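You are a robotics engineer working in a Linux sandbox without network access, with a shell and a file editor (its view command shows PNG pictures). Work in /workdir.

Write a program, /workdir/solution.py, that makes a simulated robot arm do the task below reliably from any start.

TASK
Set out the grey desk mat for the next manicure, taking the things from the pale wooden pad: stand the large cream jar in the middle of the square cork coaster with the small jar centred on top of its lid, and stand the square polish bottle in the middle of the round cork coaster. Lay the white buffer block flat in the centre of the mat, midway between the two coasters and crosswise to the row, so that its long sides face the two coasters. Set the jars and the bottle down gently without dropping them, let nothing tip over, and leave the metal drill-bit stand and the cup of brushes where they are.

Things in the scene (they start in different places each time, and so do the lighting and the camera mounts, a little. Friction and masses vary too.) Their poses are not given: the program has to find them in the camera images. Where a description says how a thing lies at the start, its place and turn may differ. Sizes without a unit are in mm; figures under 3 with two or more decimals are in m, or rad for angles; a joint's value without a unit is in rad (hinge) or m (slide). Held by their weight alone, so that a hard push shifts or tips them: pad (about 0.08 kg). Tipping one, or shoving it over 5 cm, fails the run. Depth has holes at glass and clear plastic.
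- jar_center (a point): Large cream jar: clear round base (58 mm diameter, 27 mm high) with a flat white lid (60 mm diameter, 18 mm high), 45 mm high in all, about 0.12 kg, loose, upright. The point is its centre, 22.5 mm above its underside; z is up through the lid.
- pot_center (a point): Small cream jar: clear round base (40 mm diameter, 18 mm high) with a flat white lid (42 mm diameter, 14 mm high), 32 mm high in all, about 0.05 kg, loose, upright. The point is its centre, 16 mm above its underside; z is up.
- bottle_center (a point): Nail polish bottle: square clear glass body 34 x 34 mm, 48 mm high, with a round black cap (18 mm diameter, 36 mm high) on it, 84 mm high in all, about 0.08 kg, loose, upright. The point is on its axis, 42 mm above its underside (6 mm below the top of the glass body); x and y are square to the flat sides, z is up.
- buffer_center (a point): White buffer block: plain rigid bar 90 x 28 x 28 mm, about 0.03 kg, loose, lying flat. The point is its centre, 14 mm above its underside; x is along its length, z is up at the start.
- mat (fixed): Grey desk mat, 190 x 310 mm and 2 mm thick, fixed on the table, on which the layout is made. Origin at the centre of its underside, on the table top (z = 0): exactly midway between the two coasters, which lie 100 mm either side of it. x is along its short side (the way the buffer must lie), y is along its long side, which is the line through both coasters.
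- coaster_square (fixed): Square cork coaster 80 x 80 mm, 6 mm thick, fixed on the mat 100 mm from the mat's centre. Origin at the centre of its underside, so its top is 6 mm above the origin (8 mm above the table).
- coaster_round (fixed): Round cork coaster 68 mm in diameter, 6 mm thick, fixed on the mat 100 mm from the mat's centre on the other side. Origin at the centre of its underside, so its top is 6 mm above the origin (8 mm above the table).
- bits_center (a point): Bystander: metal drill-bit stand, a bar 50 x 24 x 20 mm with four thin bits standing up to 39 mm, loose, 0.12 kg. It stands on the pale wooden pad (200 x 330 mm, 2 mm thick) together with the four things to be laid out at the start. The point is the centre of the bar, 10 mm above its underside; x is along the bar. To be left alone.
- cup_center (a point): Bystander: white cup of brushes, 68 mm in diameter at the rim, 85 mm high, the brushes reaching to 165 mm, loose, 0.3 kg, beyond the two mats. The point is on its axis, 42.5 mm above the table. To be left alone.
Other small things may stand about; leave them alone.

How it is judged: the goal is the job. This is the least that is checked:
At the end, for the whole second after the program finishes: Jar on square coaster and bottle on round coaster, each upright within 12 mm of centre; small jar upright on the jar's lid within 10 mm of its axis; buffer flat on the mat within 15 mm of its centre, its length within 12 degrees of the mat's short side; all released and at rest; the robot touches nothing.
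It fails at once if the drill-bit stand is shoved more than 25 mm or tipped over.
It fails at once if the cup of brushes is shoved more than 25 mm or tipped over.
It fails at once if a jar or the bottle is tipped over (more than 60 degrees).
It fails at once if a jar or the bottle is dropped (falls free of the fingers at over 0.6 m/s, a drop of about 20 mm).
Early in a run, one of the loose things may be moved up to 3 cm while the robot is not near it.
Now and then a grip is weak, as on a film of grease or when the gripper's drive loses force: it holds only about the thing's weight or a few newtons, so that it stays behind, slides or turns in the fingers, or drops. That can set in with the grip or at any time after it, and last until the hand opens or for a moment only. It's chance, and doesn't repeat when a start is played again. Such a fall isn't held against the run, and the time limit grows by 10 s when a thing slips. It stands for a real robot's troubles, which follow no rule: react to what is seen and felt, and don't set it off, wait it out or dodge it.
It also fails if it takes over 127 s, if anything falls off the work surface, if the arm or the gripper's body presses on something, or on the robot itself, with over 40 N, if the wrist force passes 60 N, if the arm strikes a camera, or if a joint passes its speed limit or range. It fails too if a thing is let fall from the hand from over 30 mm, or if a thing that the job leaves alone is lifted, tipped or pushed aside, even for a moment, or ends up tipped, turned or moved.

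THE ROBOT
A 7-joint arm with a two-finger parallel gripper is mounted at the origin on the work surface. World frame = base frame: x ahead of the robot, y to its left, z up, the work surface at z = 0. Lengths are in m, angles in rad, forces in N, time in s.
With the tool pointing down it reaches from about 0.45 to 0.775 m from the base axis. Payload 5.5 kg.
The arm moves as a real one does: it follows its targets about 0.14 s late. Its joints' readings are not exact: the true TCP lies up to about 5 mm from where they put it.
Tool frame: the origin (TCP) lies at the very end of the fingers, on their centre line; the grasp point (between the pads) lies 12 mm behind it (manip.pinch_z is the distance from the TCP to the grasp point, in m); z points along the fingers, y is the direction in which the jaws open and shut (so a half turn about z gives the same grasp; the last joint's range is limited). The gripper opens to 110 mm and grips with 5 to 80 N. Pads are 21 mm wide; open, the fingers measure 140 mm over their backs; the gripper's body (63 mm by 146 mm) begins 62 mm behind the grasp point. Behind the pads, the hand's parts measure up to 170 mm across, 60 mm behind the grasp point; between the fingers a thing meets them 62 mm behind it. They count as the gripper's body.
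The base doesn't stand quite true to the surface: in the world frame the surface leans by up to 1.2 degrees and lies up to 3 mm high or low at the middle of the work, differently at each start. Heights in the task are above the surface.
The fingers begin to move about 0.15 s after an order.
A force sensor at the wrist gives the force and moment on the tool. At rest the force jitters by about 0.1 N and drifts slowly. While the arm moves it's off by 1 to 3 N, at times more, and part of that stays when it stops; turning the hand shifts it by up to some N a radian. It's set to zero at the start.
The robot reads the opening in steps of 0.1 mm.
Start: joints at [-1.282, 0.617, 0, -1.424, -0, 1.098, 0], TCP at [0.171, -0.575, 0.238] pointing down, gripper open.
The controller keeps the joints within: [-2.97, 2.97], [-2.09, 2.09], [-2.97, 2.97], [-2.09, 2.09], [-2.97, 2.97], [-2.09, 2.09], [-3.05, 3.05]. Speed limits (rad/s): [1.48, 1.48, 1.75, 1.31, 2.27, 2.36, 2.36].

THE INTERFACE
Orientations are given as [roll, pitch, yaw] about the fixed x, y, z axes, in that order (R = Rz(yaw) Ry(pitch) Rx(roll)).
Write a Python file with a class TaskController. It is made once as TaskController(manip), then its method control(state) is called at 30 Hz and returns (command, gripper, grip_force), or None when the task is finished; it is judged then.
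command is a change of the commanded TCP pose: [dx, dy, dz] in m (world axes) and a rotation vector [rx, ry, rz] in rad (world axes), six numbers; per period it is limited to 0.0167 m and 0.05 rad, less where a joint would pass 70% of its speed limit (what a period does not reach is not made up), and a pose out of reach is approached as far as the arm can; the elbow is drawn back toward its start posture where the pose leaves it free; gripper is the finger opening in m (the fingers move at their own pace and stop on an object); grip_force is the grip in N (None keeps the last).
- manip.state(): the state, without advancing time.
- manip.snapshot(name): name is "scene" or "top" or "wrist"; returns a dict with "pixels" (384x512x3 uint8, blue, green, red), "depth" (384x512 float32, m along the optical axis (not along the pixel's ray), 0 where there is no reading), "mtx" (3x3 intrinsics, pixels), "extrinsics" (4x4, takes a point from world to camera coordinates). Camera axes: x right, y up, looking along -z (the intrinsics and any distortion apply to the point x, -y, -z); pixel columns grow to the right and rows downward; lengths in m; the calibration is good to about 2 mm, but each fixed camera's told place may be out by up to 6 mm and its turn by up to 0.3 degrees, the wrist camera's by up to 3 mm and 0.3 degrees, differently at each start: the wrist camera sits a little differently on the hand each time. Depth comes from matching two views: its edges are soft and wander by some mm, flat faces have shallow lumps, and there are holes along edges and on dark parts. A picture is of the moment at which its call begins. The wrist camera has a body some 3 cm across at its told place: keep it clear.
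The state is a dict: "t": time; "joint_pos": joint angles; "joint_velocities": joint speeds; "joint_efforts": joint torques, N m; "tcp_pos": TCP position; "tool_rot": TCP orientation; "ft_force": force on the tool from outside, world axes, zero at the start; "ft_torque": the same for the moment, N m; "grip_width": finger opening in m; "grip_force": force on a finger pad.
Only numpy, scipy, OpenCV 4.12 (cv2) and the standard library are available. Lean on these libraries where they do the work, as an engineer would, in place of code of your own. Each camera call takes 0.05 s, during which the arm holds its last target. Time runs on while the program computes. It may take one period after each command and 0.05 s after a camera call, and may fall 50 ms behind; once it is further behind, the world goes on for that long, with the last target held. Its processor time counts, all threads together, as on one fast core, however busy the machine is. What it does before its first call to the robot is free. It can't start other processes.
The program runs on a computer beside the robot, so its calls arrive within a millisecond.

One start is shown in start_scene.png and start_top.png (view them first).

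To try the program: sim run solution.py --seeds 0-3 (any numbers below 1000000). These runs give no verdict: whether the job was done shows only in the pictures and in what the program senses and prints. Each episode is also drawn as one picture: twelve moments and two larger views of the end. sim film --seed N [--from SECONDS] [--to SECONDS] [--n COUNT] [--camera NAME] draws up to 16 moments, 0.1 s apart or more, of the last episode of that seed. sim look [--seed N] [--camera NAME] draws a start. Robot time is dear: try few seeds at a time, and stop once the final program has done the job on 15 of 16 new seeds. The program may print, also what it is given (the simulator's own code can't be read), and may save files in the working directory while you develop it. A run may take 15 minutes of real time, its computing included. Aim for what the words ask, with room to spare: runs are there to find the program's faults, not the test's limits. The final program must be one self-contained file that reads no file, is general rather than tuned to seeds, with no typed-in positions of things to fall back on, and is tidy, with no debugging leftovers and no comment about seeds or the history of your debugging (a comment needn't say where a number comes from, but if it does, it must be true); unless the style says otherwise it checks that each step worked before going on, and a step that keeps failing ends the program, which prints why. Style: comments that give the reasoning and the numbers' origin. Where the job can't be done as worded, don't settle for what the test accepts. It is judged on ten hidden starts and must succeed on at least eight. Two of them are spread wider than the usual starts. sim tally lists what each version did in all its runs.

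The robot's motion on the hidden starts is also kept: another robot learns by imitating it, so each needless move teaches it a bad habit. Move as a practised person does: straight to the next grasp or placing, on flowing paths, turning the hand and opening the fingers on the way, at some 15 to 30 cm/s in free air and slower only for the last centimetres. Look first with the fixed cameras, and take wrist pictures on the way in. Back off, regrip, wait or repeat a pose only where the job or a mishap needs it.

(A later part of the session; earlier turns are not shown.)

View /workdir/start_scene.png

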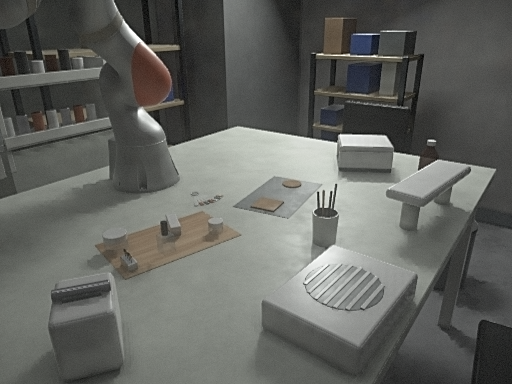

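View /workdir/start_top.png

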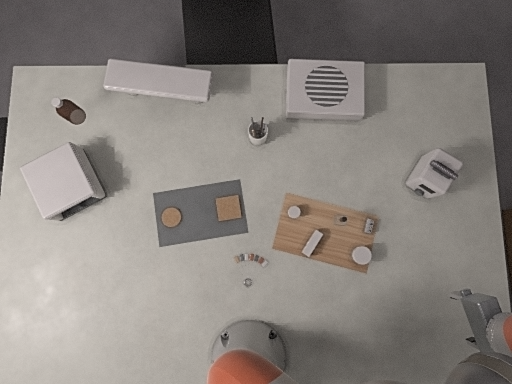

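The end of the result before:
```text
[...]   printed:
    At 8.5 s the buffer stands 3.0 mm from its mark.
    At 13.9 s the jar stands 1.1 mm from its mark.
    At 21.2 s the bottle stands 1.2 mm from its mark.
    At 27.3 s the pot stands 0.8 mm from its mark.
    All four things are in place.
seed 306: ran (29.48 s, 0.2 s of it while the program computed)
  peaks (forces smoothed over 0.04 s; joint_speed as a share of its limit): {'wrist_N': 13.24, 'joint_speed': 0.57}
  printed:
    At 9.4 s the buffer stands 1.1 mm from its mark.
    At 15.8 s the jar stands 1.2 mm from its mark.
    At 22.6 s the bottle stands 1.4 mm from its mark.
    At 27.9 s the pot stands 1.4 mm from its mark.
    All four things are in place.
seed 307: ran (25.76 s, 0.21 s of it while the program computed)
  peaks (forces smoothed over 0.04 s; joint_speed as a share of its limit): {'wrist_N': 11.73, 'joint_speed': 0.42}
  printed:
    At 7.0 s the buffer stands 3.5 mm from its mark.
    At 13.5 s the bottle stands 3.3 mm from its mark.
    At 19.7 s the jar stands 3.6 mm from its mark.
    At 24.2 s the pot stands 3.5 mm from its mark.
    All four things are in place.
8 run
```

```bash
cd /workdir; sim run solution.py --seeds 308-315 | tee fin2.txt | grep -v drawn; python3 -c "
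import re,cv2,numpy as np
F=re.findall(r'seed (\d+) drawn, picture: (\S+)',open('fin1.txt').read()+open('fin2.txt').read());o=[]
for s,f in F:
  im=cv2.imread(f)[675:].copy();im=np.hstack([im[:,:600],im[60:330,720:1080].repeat(1,0).astype('u1') if 0 else cv2.resize(im[60:330,720:1080],(600,450))]);cv2.putText(im,s,(10,60),0,1.5,(0,255,255),3);o.append(cv2.resize(im,None,fx=.8,fy=.8))
cv2.imwrite('a.png',np.vstack([np.hstack(o[i:i+2]) for i in range(0,8,2)]));cv2.imwrite('b.png',np.vstack([np.hstack(o[i:i+2]) for i in range(8,16,2)]))"
```

View /workdir/a.png

View /workdir/b.png

```text
seed 308: ran (28.73 s, 0.2 s of it while the program computed)
  peaks (forces smoothed over 0.04 s; joint_speed as a share of its limit): {'wrist_N': 11.32, 'joint_speed': 0.55}
  printed:
    At 7.9 s the buffer stands 0.3 mm from its mark.
    At 14.7 s the bottle stands 1.3 mm from its mark.
    At 21.0 s the jar stands 2.2 mm from its mark.
    At 27.1 s the pot stands 2.4 mm from its mark.
    All four things are in place.
seed 309: ran (28.19 s, 0.21 s of it while the program computed)
  peaks (forces smoothed over 0.04 s; joint_speed as a share of its limit): {'wrist_N': 11.32, 'joint_speed': 0.6}
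  printed:
    At 7.6 s the buffer stands 2.4 mm from its mark.
    At 12.9 s the jar stands 0.5 mm from its mark.
    At 19.2 s the bottle stands 0.6 mm from its mark.
    At 26.6 s the pot stands 1.4 mm from its mark.
    All four things are in place.
seed 310: ran (27.13 s, 0.22 s of it while the program computed)
  peaks (forces smoothed over 0.04 s; joint_speed as a share of its limit): {'wrist_N': 11.91, 'joint_speed': 0.51}
  printed:
    At 7.7 s the buffer stands 1.5 mm from its mark.
    At 14.4 s the jar stands 1.5 mm from its mark.
    At 20.4 s the bottle stands 1.5 mm from its mark.
    At 25.5 s the pot stands 1.1 mm from its mark.
    All four things are in place.
seed 311: ran (30.27 s, 0.22 s of it while the program computed)
  peaks (forces smoothed over 0.04 s; joint_speed as a share of its limit): {'wrist_N': 11.59, 'joint_speed': 0.42}
  printed:
    At 8.2 s the buffer stands 0.9 mm from its mark.
    At 15.3 s the jar stands 0.8 mm from its mark.
    At 22.4 s the bottle stands 0.3 mm from its mark.
    At 28.7 s the pot stands 0.7 mm from its mark.
    All four things are in place.
seed 312: ran (31.2 s, 0.2 s of it while the program computed)
  peaks (forces smoothed over 0.04 s; joint_speed as a share of its limit): {'wrist_N': 11.1, 'joint_speed': 0.53}
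  printed:
    At 7.6 s the buffer stands 2.9 mm from its mark.
    At 15.3 s the jar stands 2.8 mm from its mark.
    At 22.7 s the bottle stands 2.1 mm from its mark.
    At 29.6 s the pot stands 2.6 mm from its mark.
    All four things are in place.
seed 313: ran (29.29 s, 0.19 s of it while the program computed)
  peaks (forces smoothed over 0.04 s; joint_speed as a share of its limit): {'wrist_N': 10.79, 'joint_speed': 0.48}
  printed:
    At 7.6 s the buffer stands 0.8 mm from its mark.
    At 13.9 s the jar stands 0.6 mm from its mark.
    At 21.6 s the bottle stands 0.7 mm from its mark.
    At 27.7 s the pot stands 0.6 mm from its mark.
    All four things are in place.
seed 314: ran (27.51 s, 0.21 s of it while the program computed)
  peaks (forces smoothed over 0.04 s; joint_speed as a share of its limit): {'wrist_N': 13.51, 'joint_speed': 0.48}
  printed:
    At 8.9 s the buffer stands 1.7 mm from its mark.
    At 14.8 s the jar stands 1.1 mm from its mark.
    At 20.8 s the bottle stands 0.6 mm from its mark.
    At 25.9 s the pot stands 1.3 mm from its mark.
    All four things are in place.
seed 315: ran (30.57 s, 0.19 s of it while the program computed)
  peaks (forces smoothed over 0.04 s; joint_speed as a share of its limit): {'wrist_N': 11.77, 'joint_speed': 0.42}
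  printed:
    At 7.5 s the buffer stands 0.4 mm from its mark.
    At 14.7 s the bottle stands 1.5 mm from its mark.
    At 21.9 s the jar stands 2.7 mm from its mark.
    At 29.0 s the pot stands 1.6 mm from its mark.
    All four things are in place.
8 run
```

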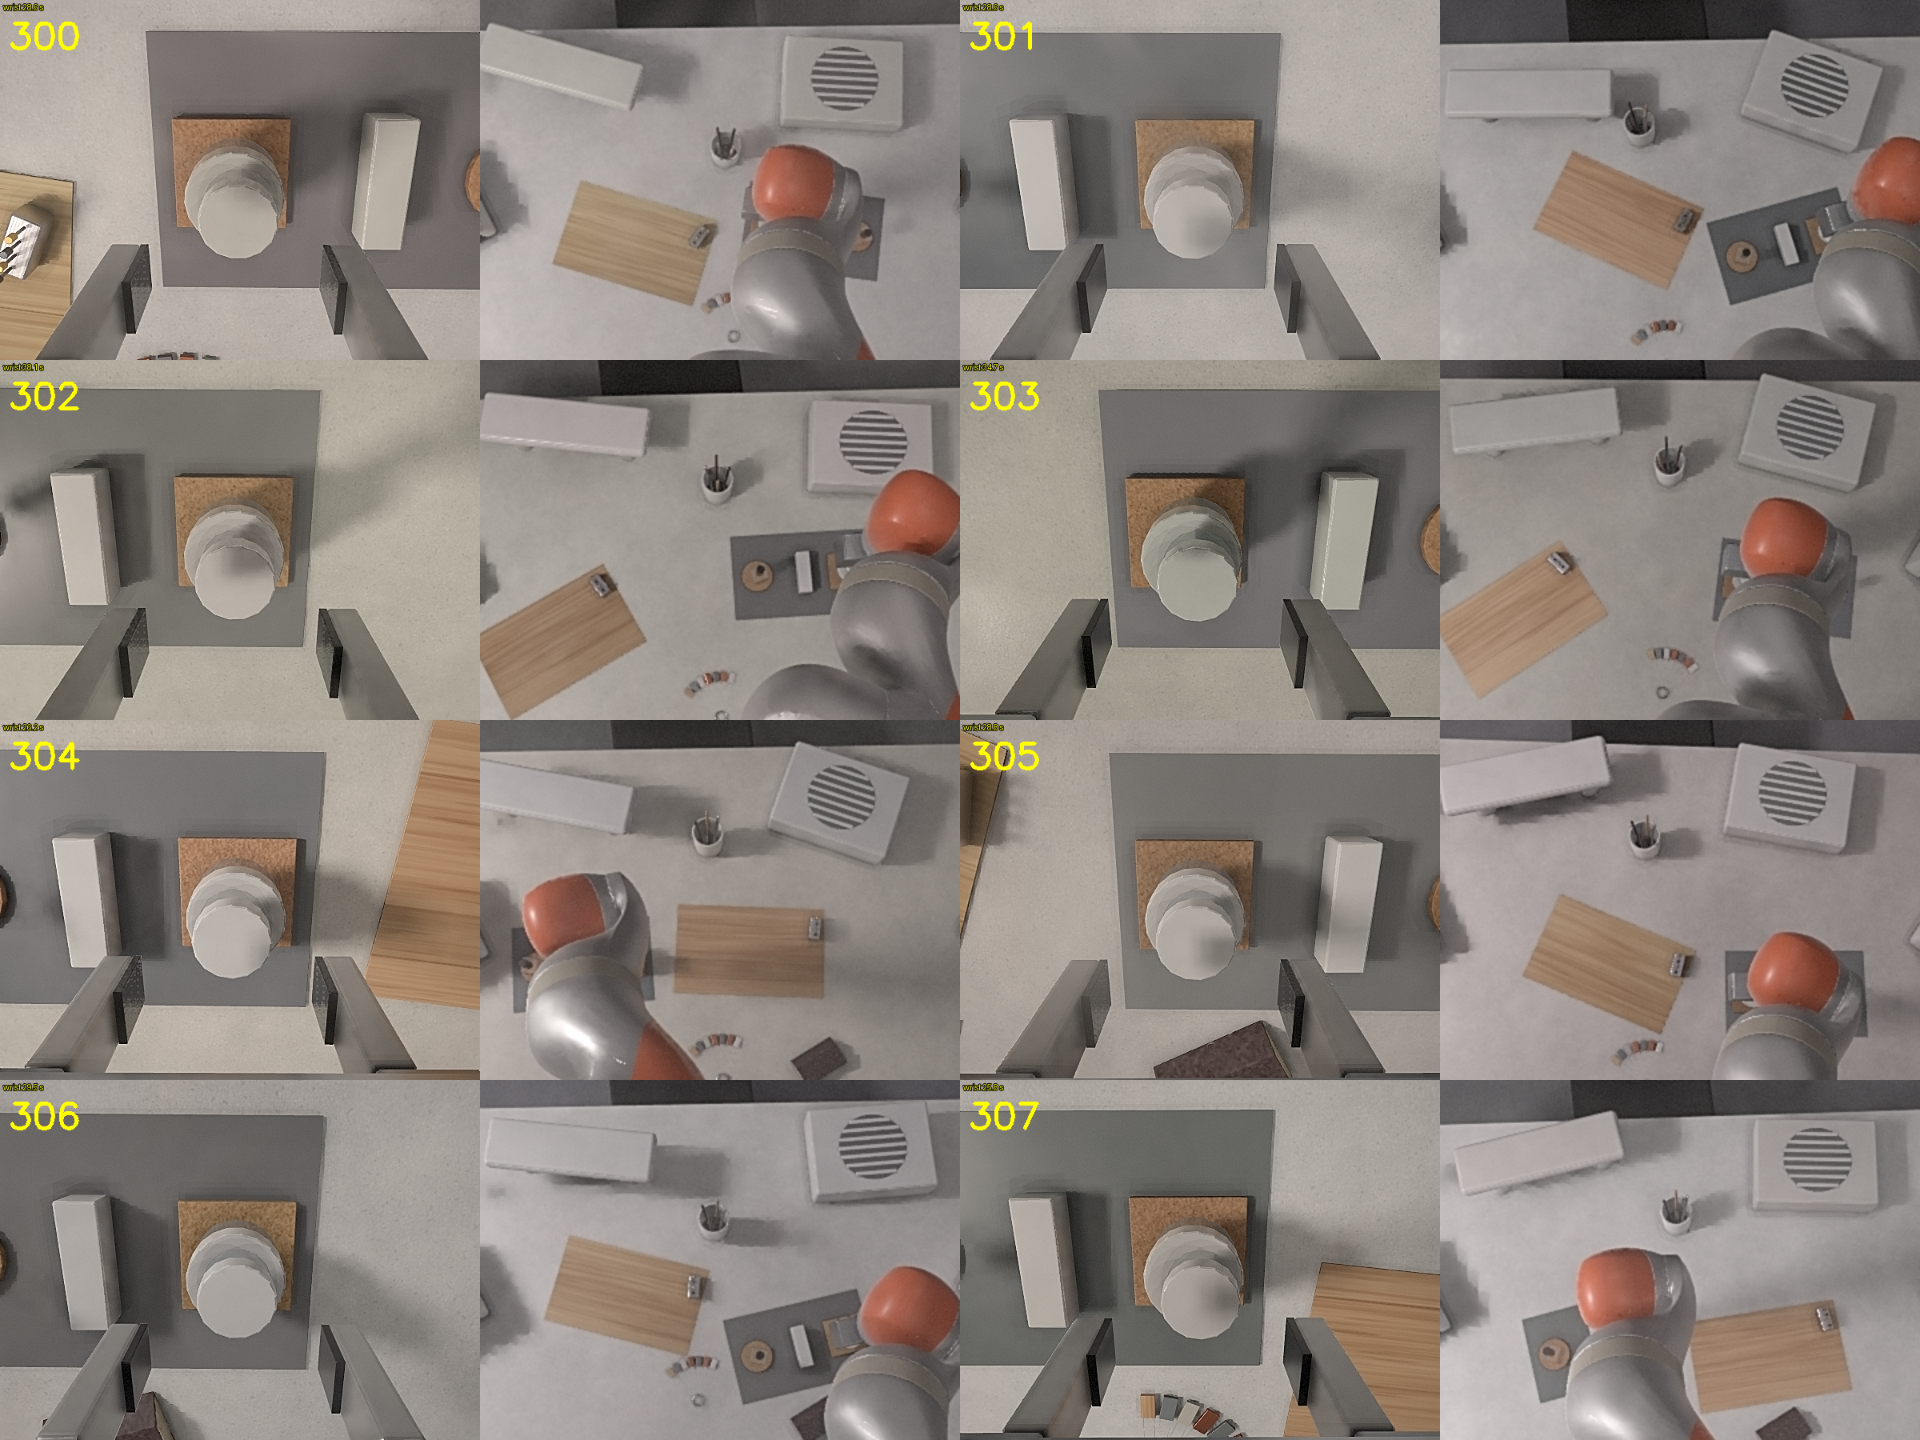

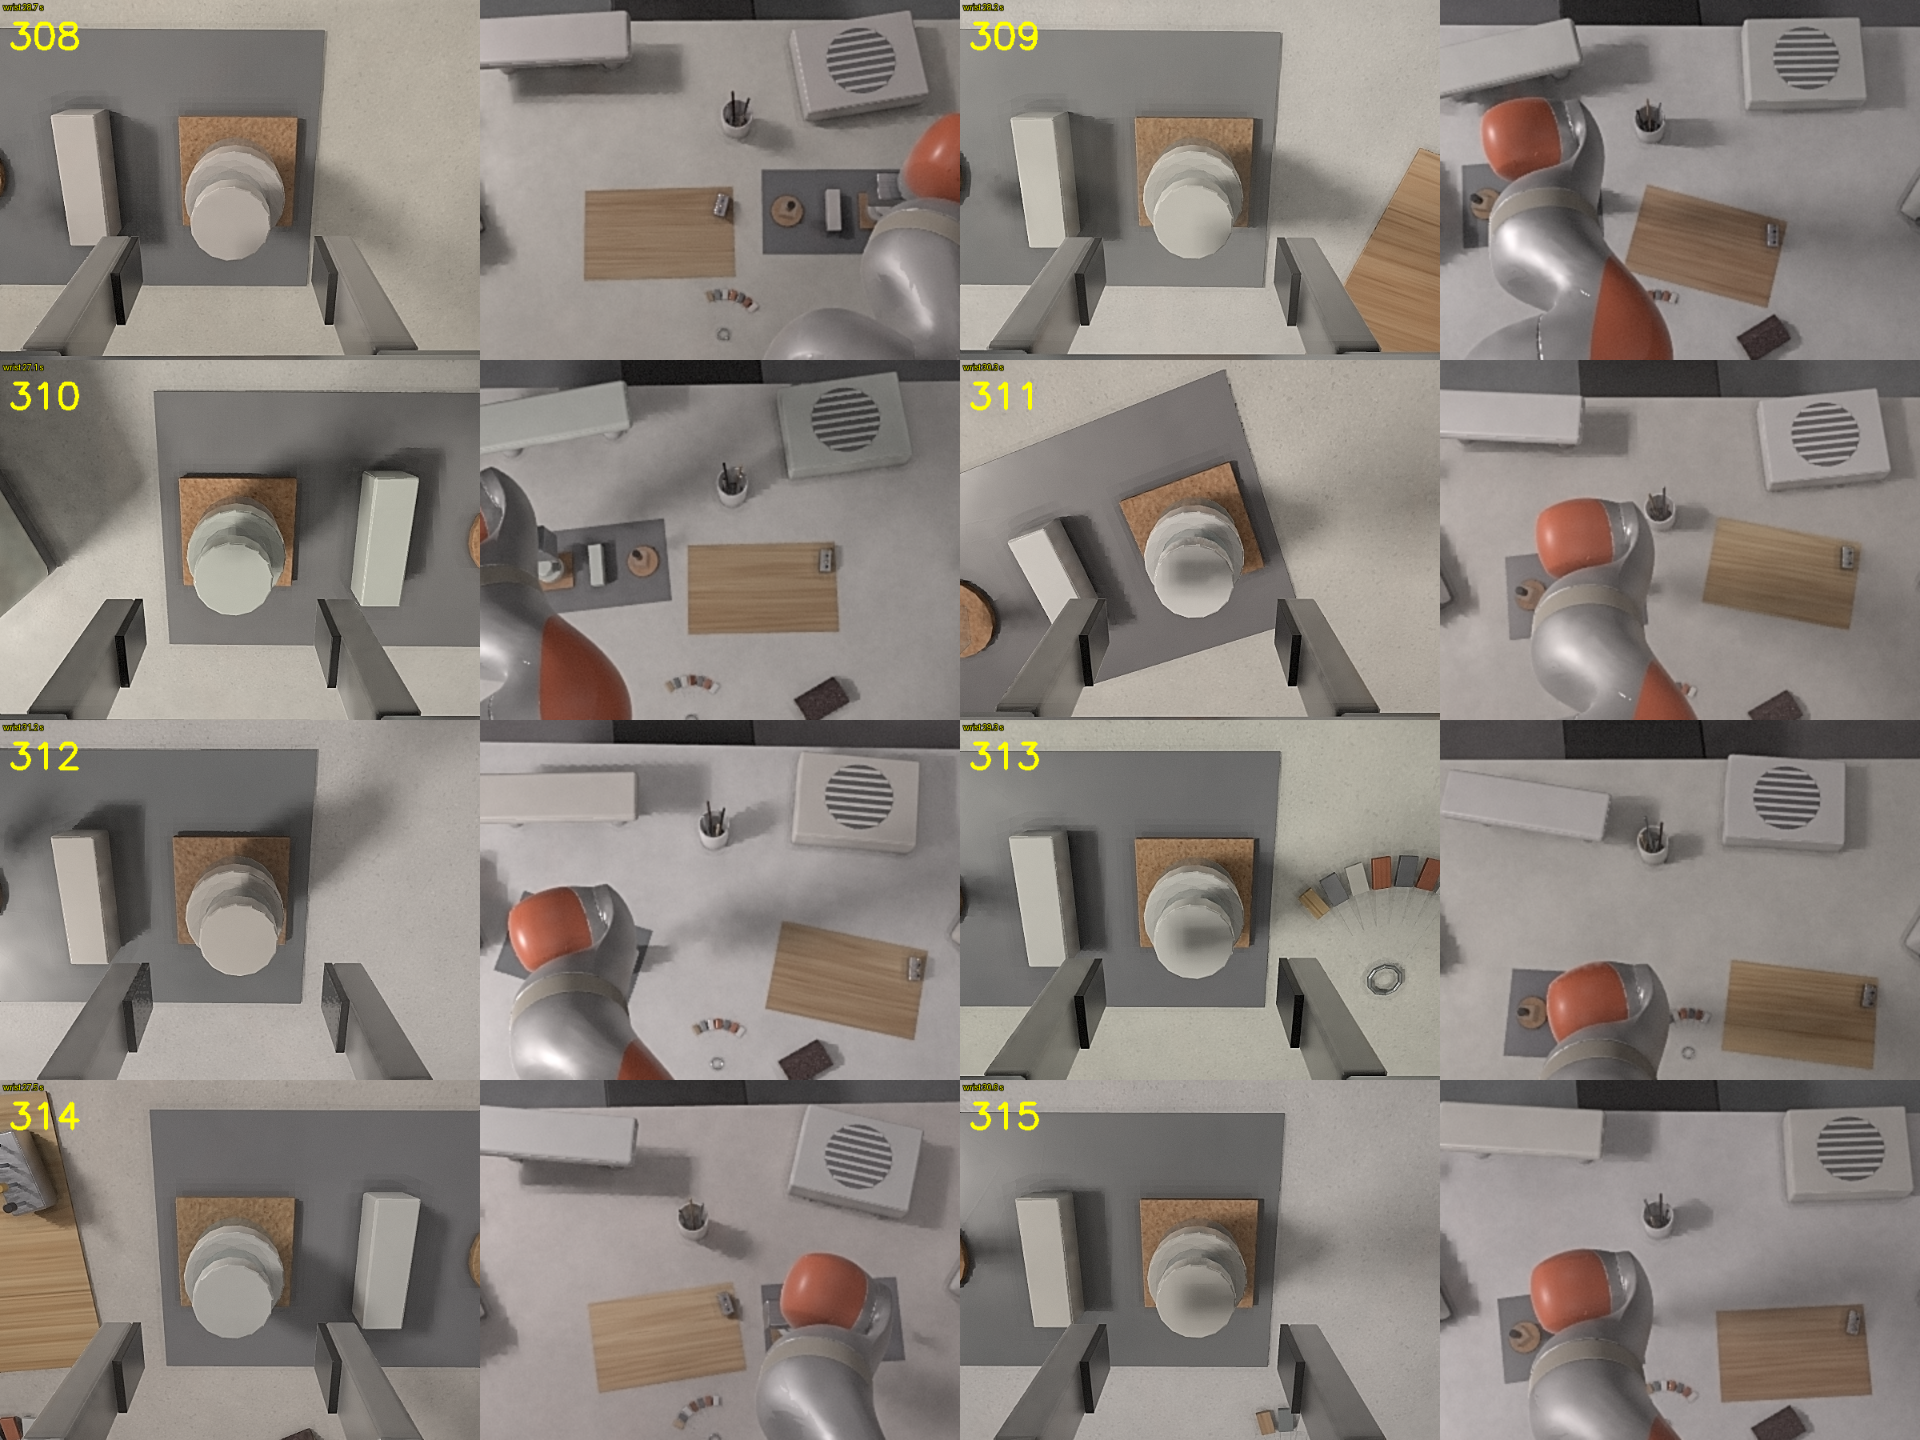

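```bash
cd /workdir; sim tally | tail -25; grep -nE "seed|DEV|note|pickle|open\(" solution.py; wc -l solution.py; sed -n '/    def set_down/,$p' solution.py; sim film --seed 302 --from 12.2 --to 14.6 --n 12 --camera wrist; mkdir -p dev; mv *.py *.py_ *.sh *.txt a.png b.png logs data dev/; mv dev/solution.py .; ls; ls -t pics | head -1
```

```text
versions 1-4: 21 runs
version 5, injA.py: 1 runs, on seeds 8; peak wrist force 11 N, highest fall 0 mm, largest shift of a thing to be left alone 0 mm
version 6, injB.py: 2 runs, on seeds 9-10; peak wrist force 12 N, highest fall 67 mm, largest shift of a thing to be left alone 0 mm
version 7, injA.py: 1 runs, on seeds 9; peak wrist force 11 N, highest fall 70 mm, largest shift of a thing to be left alone 0 mm
version 8, injB.py: 1 runs, on seeds 13; peak wrist force 11 N, highest fall 53 mm, largest shift of a thing to be left alone 0 mm
version 9, injC.py: 1 runs, on seeds 14; peak wrist force 12 N, highest fall 0 mm, largest shift of a thing to be left alone 0 mm
version 10, solution.py: 8 runs, on seeds 100-107; peak wrist force 13 N, highest fall 0 mm, largest shift of a thing to be left alone 0 mm
version 11, dev.py: 2 runs, on seeds 100,106; peak wrist force 12 N, highest fall 0 mm, largest shift of a thing to be left alone 0 mm
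version 12, meas.py: 1 runs, on seeds 1; peak wrist force 2 N, highest fall 0 mm, largest shift of a thing to be left alone 0 mm
version 13, cap.py: 48 runs, on seeds 200-247; peak wrist force 0 N, highest fall 0 mm, largest shift of a thing to be left alone 0 mm
version 14, dev.py: 2 runs, on seeds 100,106; peak wrist force 12 N, highest fall 0 mm, largest shift of a thing to be left alone 0 mm
version 15, dev.py: 1 runs, on seeds 100; peak wrist force 11 N, highest fall 0 mm, largest shift of a thing to be left alone 0 mm
version 16, solution.py as it stands: 16 runs, on seeds 300-315; peak wrist force 14 N, highest fall 0 mm, largest shift of a thing to be left alone 0 mm
1030 solution.py
    def set_down(self, z, opening):
        """Lower the held thing until it is felt to land, expected at TCP height z, and let go."""
        self.path.add(Stroke(vertical(z + 0.003 - self.path.goal[2]), CLOSE_IN_SPEED))
        yield from self.follow(0.25)
        # The cameras give that height to about 2 mm. A weak grip may yield before any
        # landing is felt, so the hand goes no further than 4 mm beyond it.
        self.path.add(Stroke(vertical(-0.007), TOUCH_SPEED, ramp=0.2))
        yield from self.follow_until(lambda: self.hand()[2] < z + 0.007, 1.0)
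        self.grip = LANDING_GRIP
        forces = []
        while self.path.time_left > 0:
            forces.append(self.state["ft_force"][2])
            if forces[-1] - np.median(forces) > TOUCH_FORCE:
                self.path.cut()
            else:
                yield from self.step()
        name, self.held, self.opening = self.held, None, opening
        self.released = name
        if not (yield from self.follow_until(lambda: self.state["grip_width"] > SHAPES[name].width + 0.001, 1.5)):
            raise Failure("the fingers do not open")

    def find_again(self, name):
        """After a mishap: stop, open, and look for the thing, from higher up only if need be."""
        lost_at = self.hand()
        self.held = self.released = None
        self.opening = max(self.state["grip_width"], SHAPES[name].width + TIGHT_JAW_ROOM)
        descent = lost_at[2] - self.path.pose[2]
        if descent > 0.005:  # the arm trails its target: call it back before it comes down on the thing
            self.path.cut()
            self.path.add(Stroke(vertical(descent), RISE_SPEED, ramp=0.1))
        else:
            yield from self.brake()
        # The thing may still be between the fingers: rise until they are clear of it.
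        lowest = max(self.spots[name].pos[2], self.floor + 0.008 + SHAPES[name].height) + HOVER
        for z in (lowest, 0.20, 0.32):
            self.path.add(Stroke(vertical(max(0.0, z - self.path.goal[2])), RISE_SPEED))
            if z > lowest:
                self.path.add(Stroke((lost_at - self.path.goal) * [1, 1, 0, 0], TRAVEL_SPEED, start=RAMP))
            yield from self.come_to_rest()
            for camera in ("wrist", "top"):
                view, _ = self.look(camera)
                if camera == "wrist":  # in falling it may have pushed another
                    for other in self.update_things(view, [other for other in THINGS if other != name], 0.8):
                        if other not in self.waiting and not self.in_place(other):
                            self.waiting.append(other)
                spot = self.search(view, name, lost_at, self.floor if camera == "wrist" else 0.0)
                if spot:
                    self.spots[name] = spot
                    return
        raise Failure(f"the {name} is nowhere to be seen standing; it may have fallen over")

    def search(self, view, name, near, floor):
        """Look for a thing within 0.2 m, on the table, a sheet or a coaster; the small jar on the large too."""
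        def free(points):  # lest part of something else be taken for it
            return cKDTree(self.columns([name])[:, :2]).query(points, distance_upper_bound=0.016)[0] > 0.015

        supports = [(near, floor + 0.004, 0.2, free)]
        if name == "pot":
            jar = self.spots["jar"].pos
            supports.insert(0, (jar, jar[2] - self.floor + floor, 0.03, None))
        for centre, z, reach, allowed in supports:
            guess = Spot(np.r_[centre[:2], z + SHAPES[name].height])
            spot = locate(view, name, guess, reach, np.pi / 2, 0.008, allowed=allowed)
            if spot:
                spot.pos[2] += self.floor - floor
                return spot
        return None

    def run(self):
        snapshot = self.manip.snapshot("top")
        self.table = fit_table(snapshot)
        view = View(snapshot, self.table)
        self.spots = find_layout(view)
        self.obstacles = find_obstacles(view, self.spots)
        self.start_from_rest()
        self.waiting = self.plan_order()
        attempts = dict.fromkeys(THINGS, 0)
        while self.waiting or self.released:
            # The check of one placing is made on the way to the next thing.
            if self.waiting:
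                opening = self.set_off()
            else:
                self.path.add(Stroke(vertical(GRASP_DEPTH[self.released] + 0.045), RISE_SPEED))
            name = self.released
            try:
                if name and not (yield from self.check_placing()):
                    self.take_next(name)
                    yield from self.brake()
                elif self.waiting:
                    name, self.opening = self.waiting[0], opening
                    attempts[name] += 1
                    if attempts[name] > ATTEMPTS:
                        raise Failure(f"the {name} is not in place after {ATTEMPTS} attempts")
                    yield from self.pick(name)
                    yield from self.carry(name)
                    self.waiting.remove(name)
            except Mishap as mishap:
                print(f"At {self.state['t']:.1f} s {mishap}.")
                yield from self.find_again(name)
                self.take_next(name)
                if self.in_place(name):  # it may have fallen just where it belongs
                    self.waiting.remove(name)
        yield from self.follow()
        print("All four things are in place.")
picture: /workdir/pics/part_1_302.png
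dev
pics
solution.py
start_scene.png
start_top.png
part_1_302.png
```

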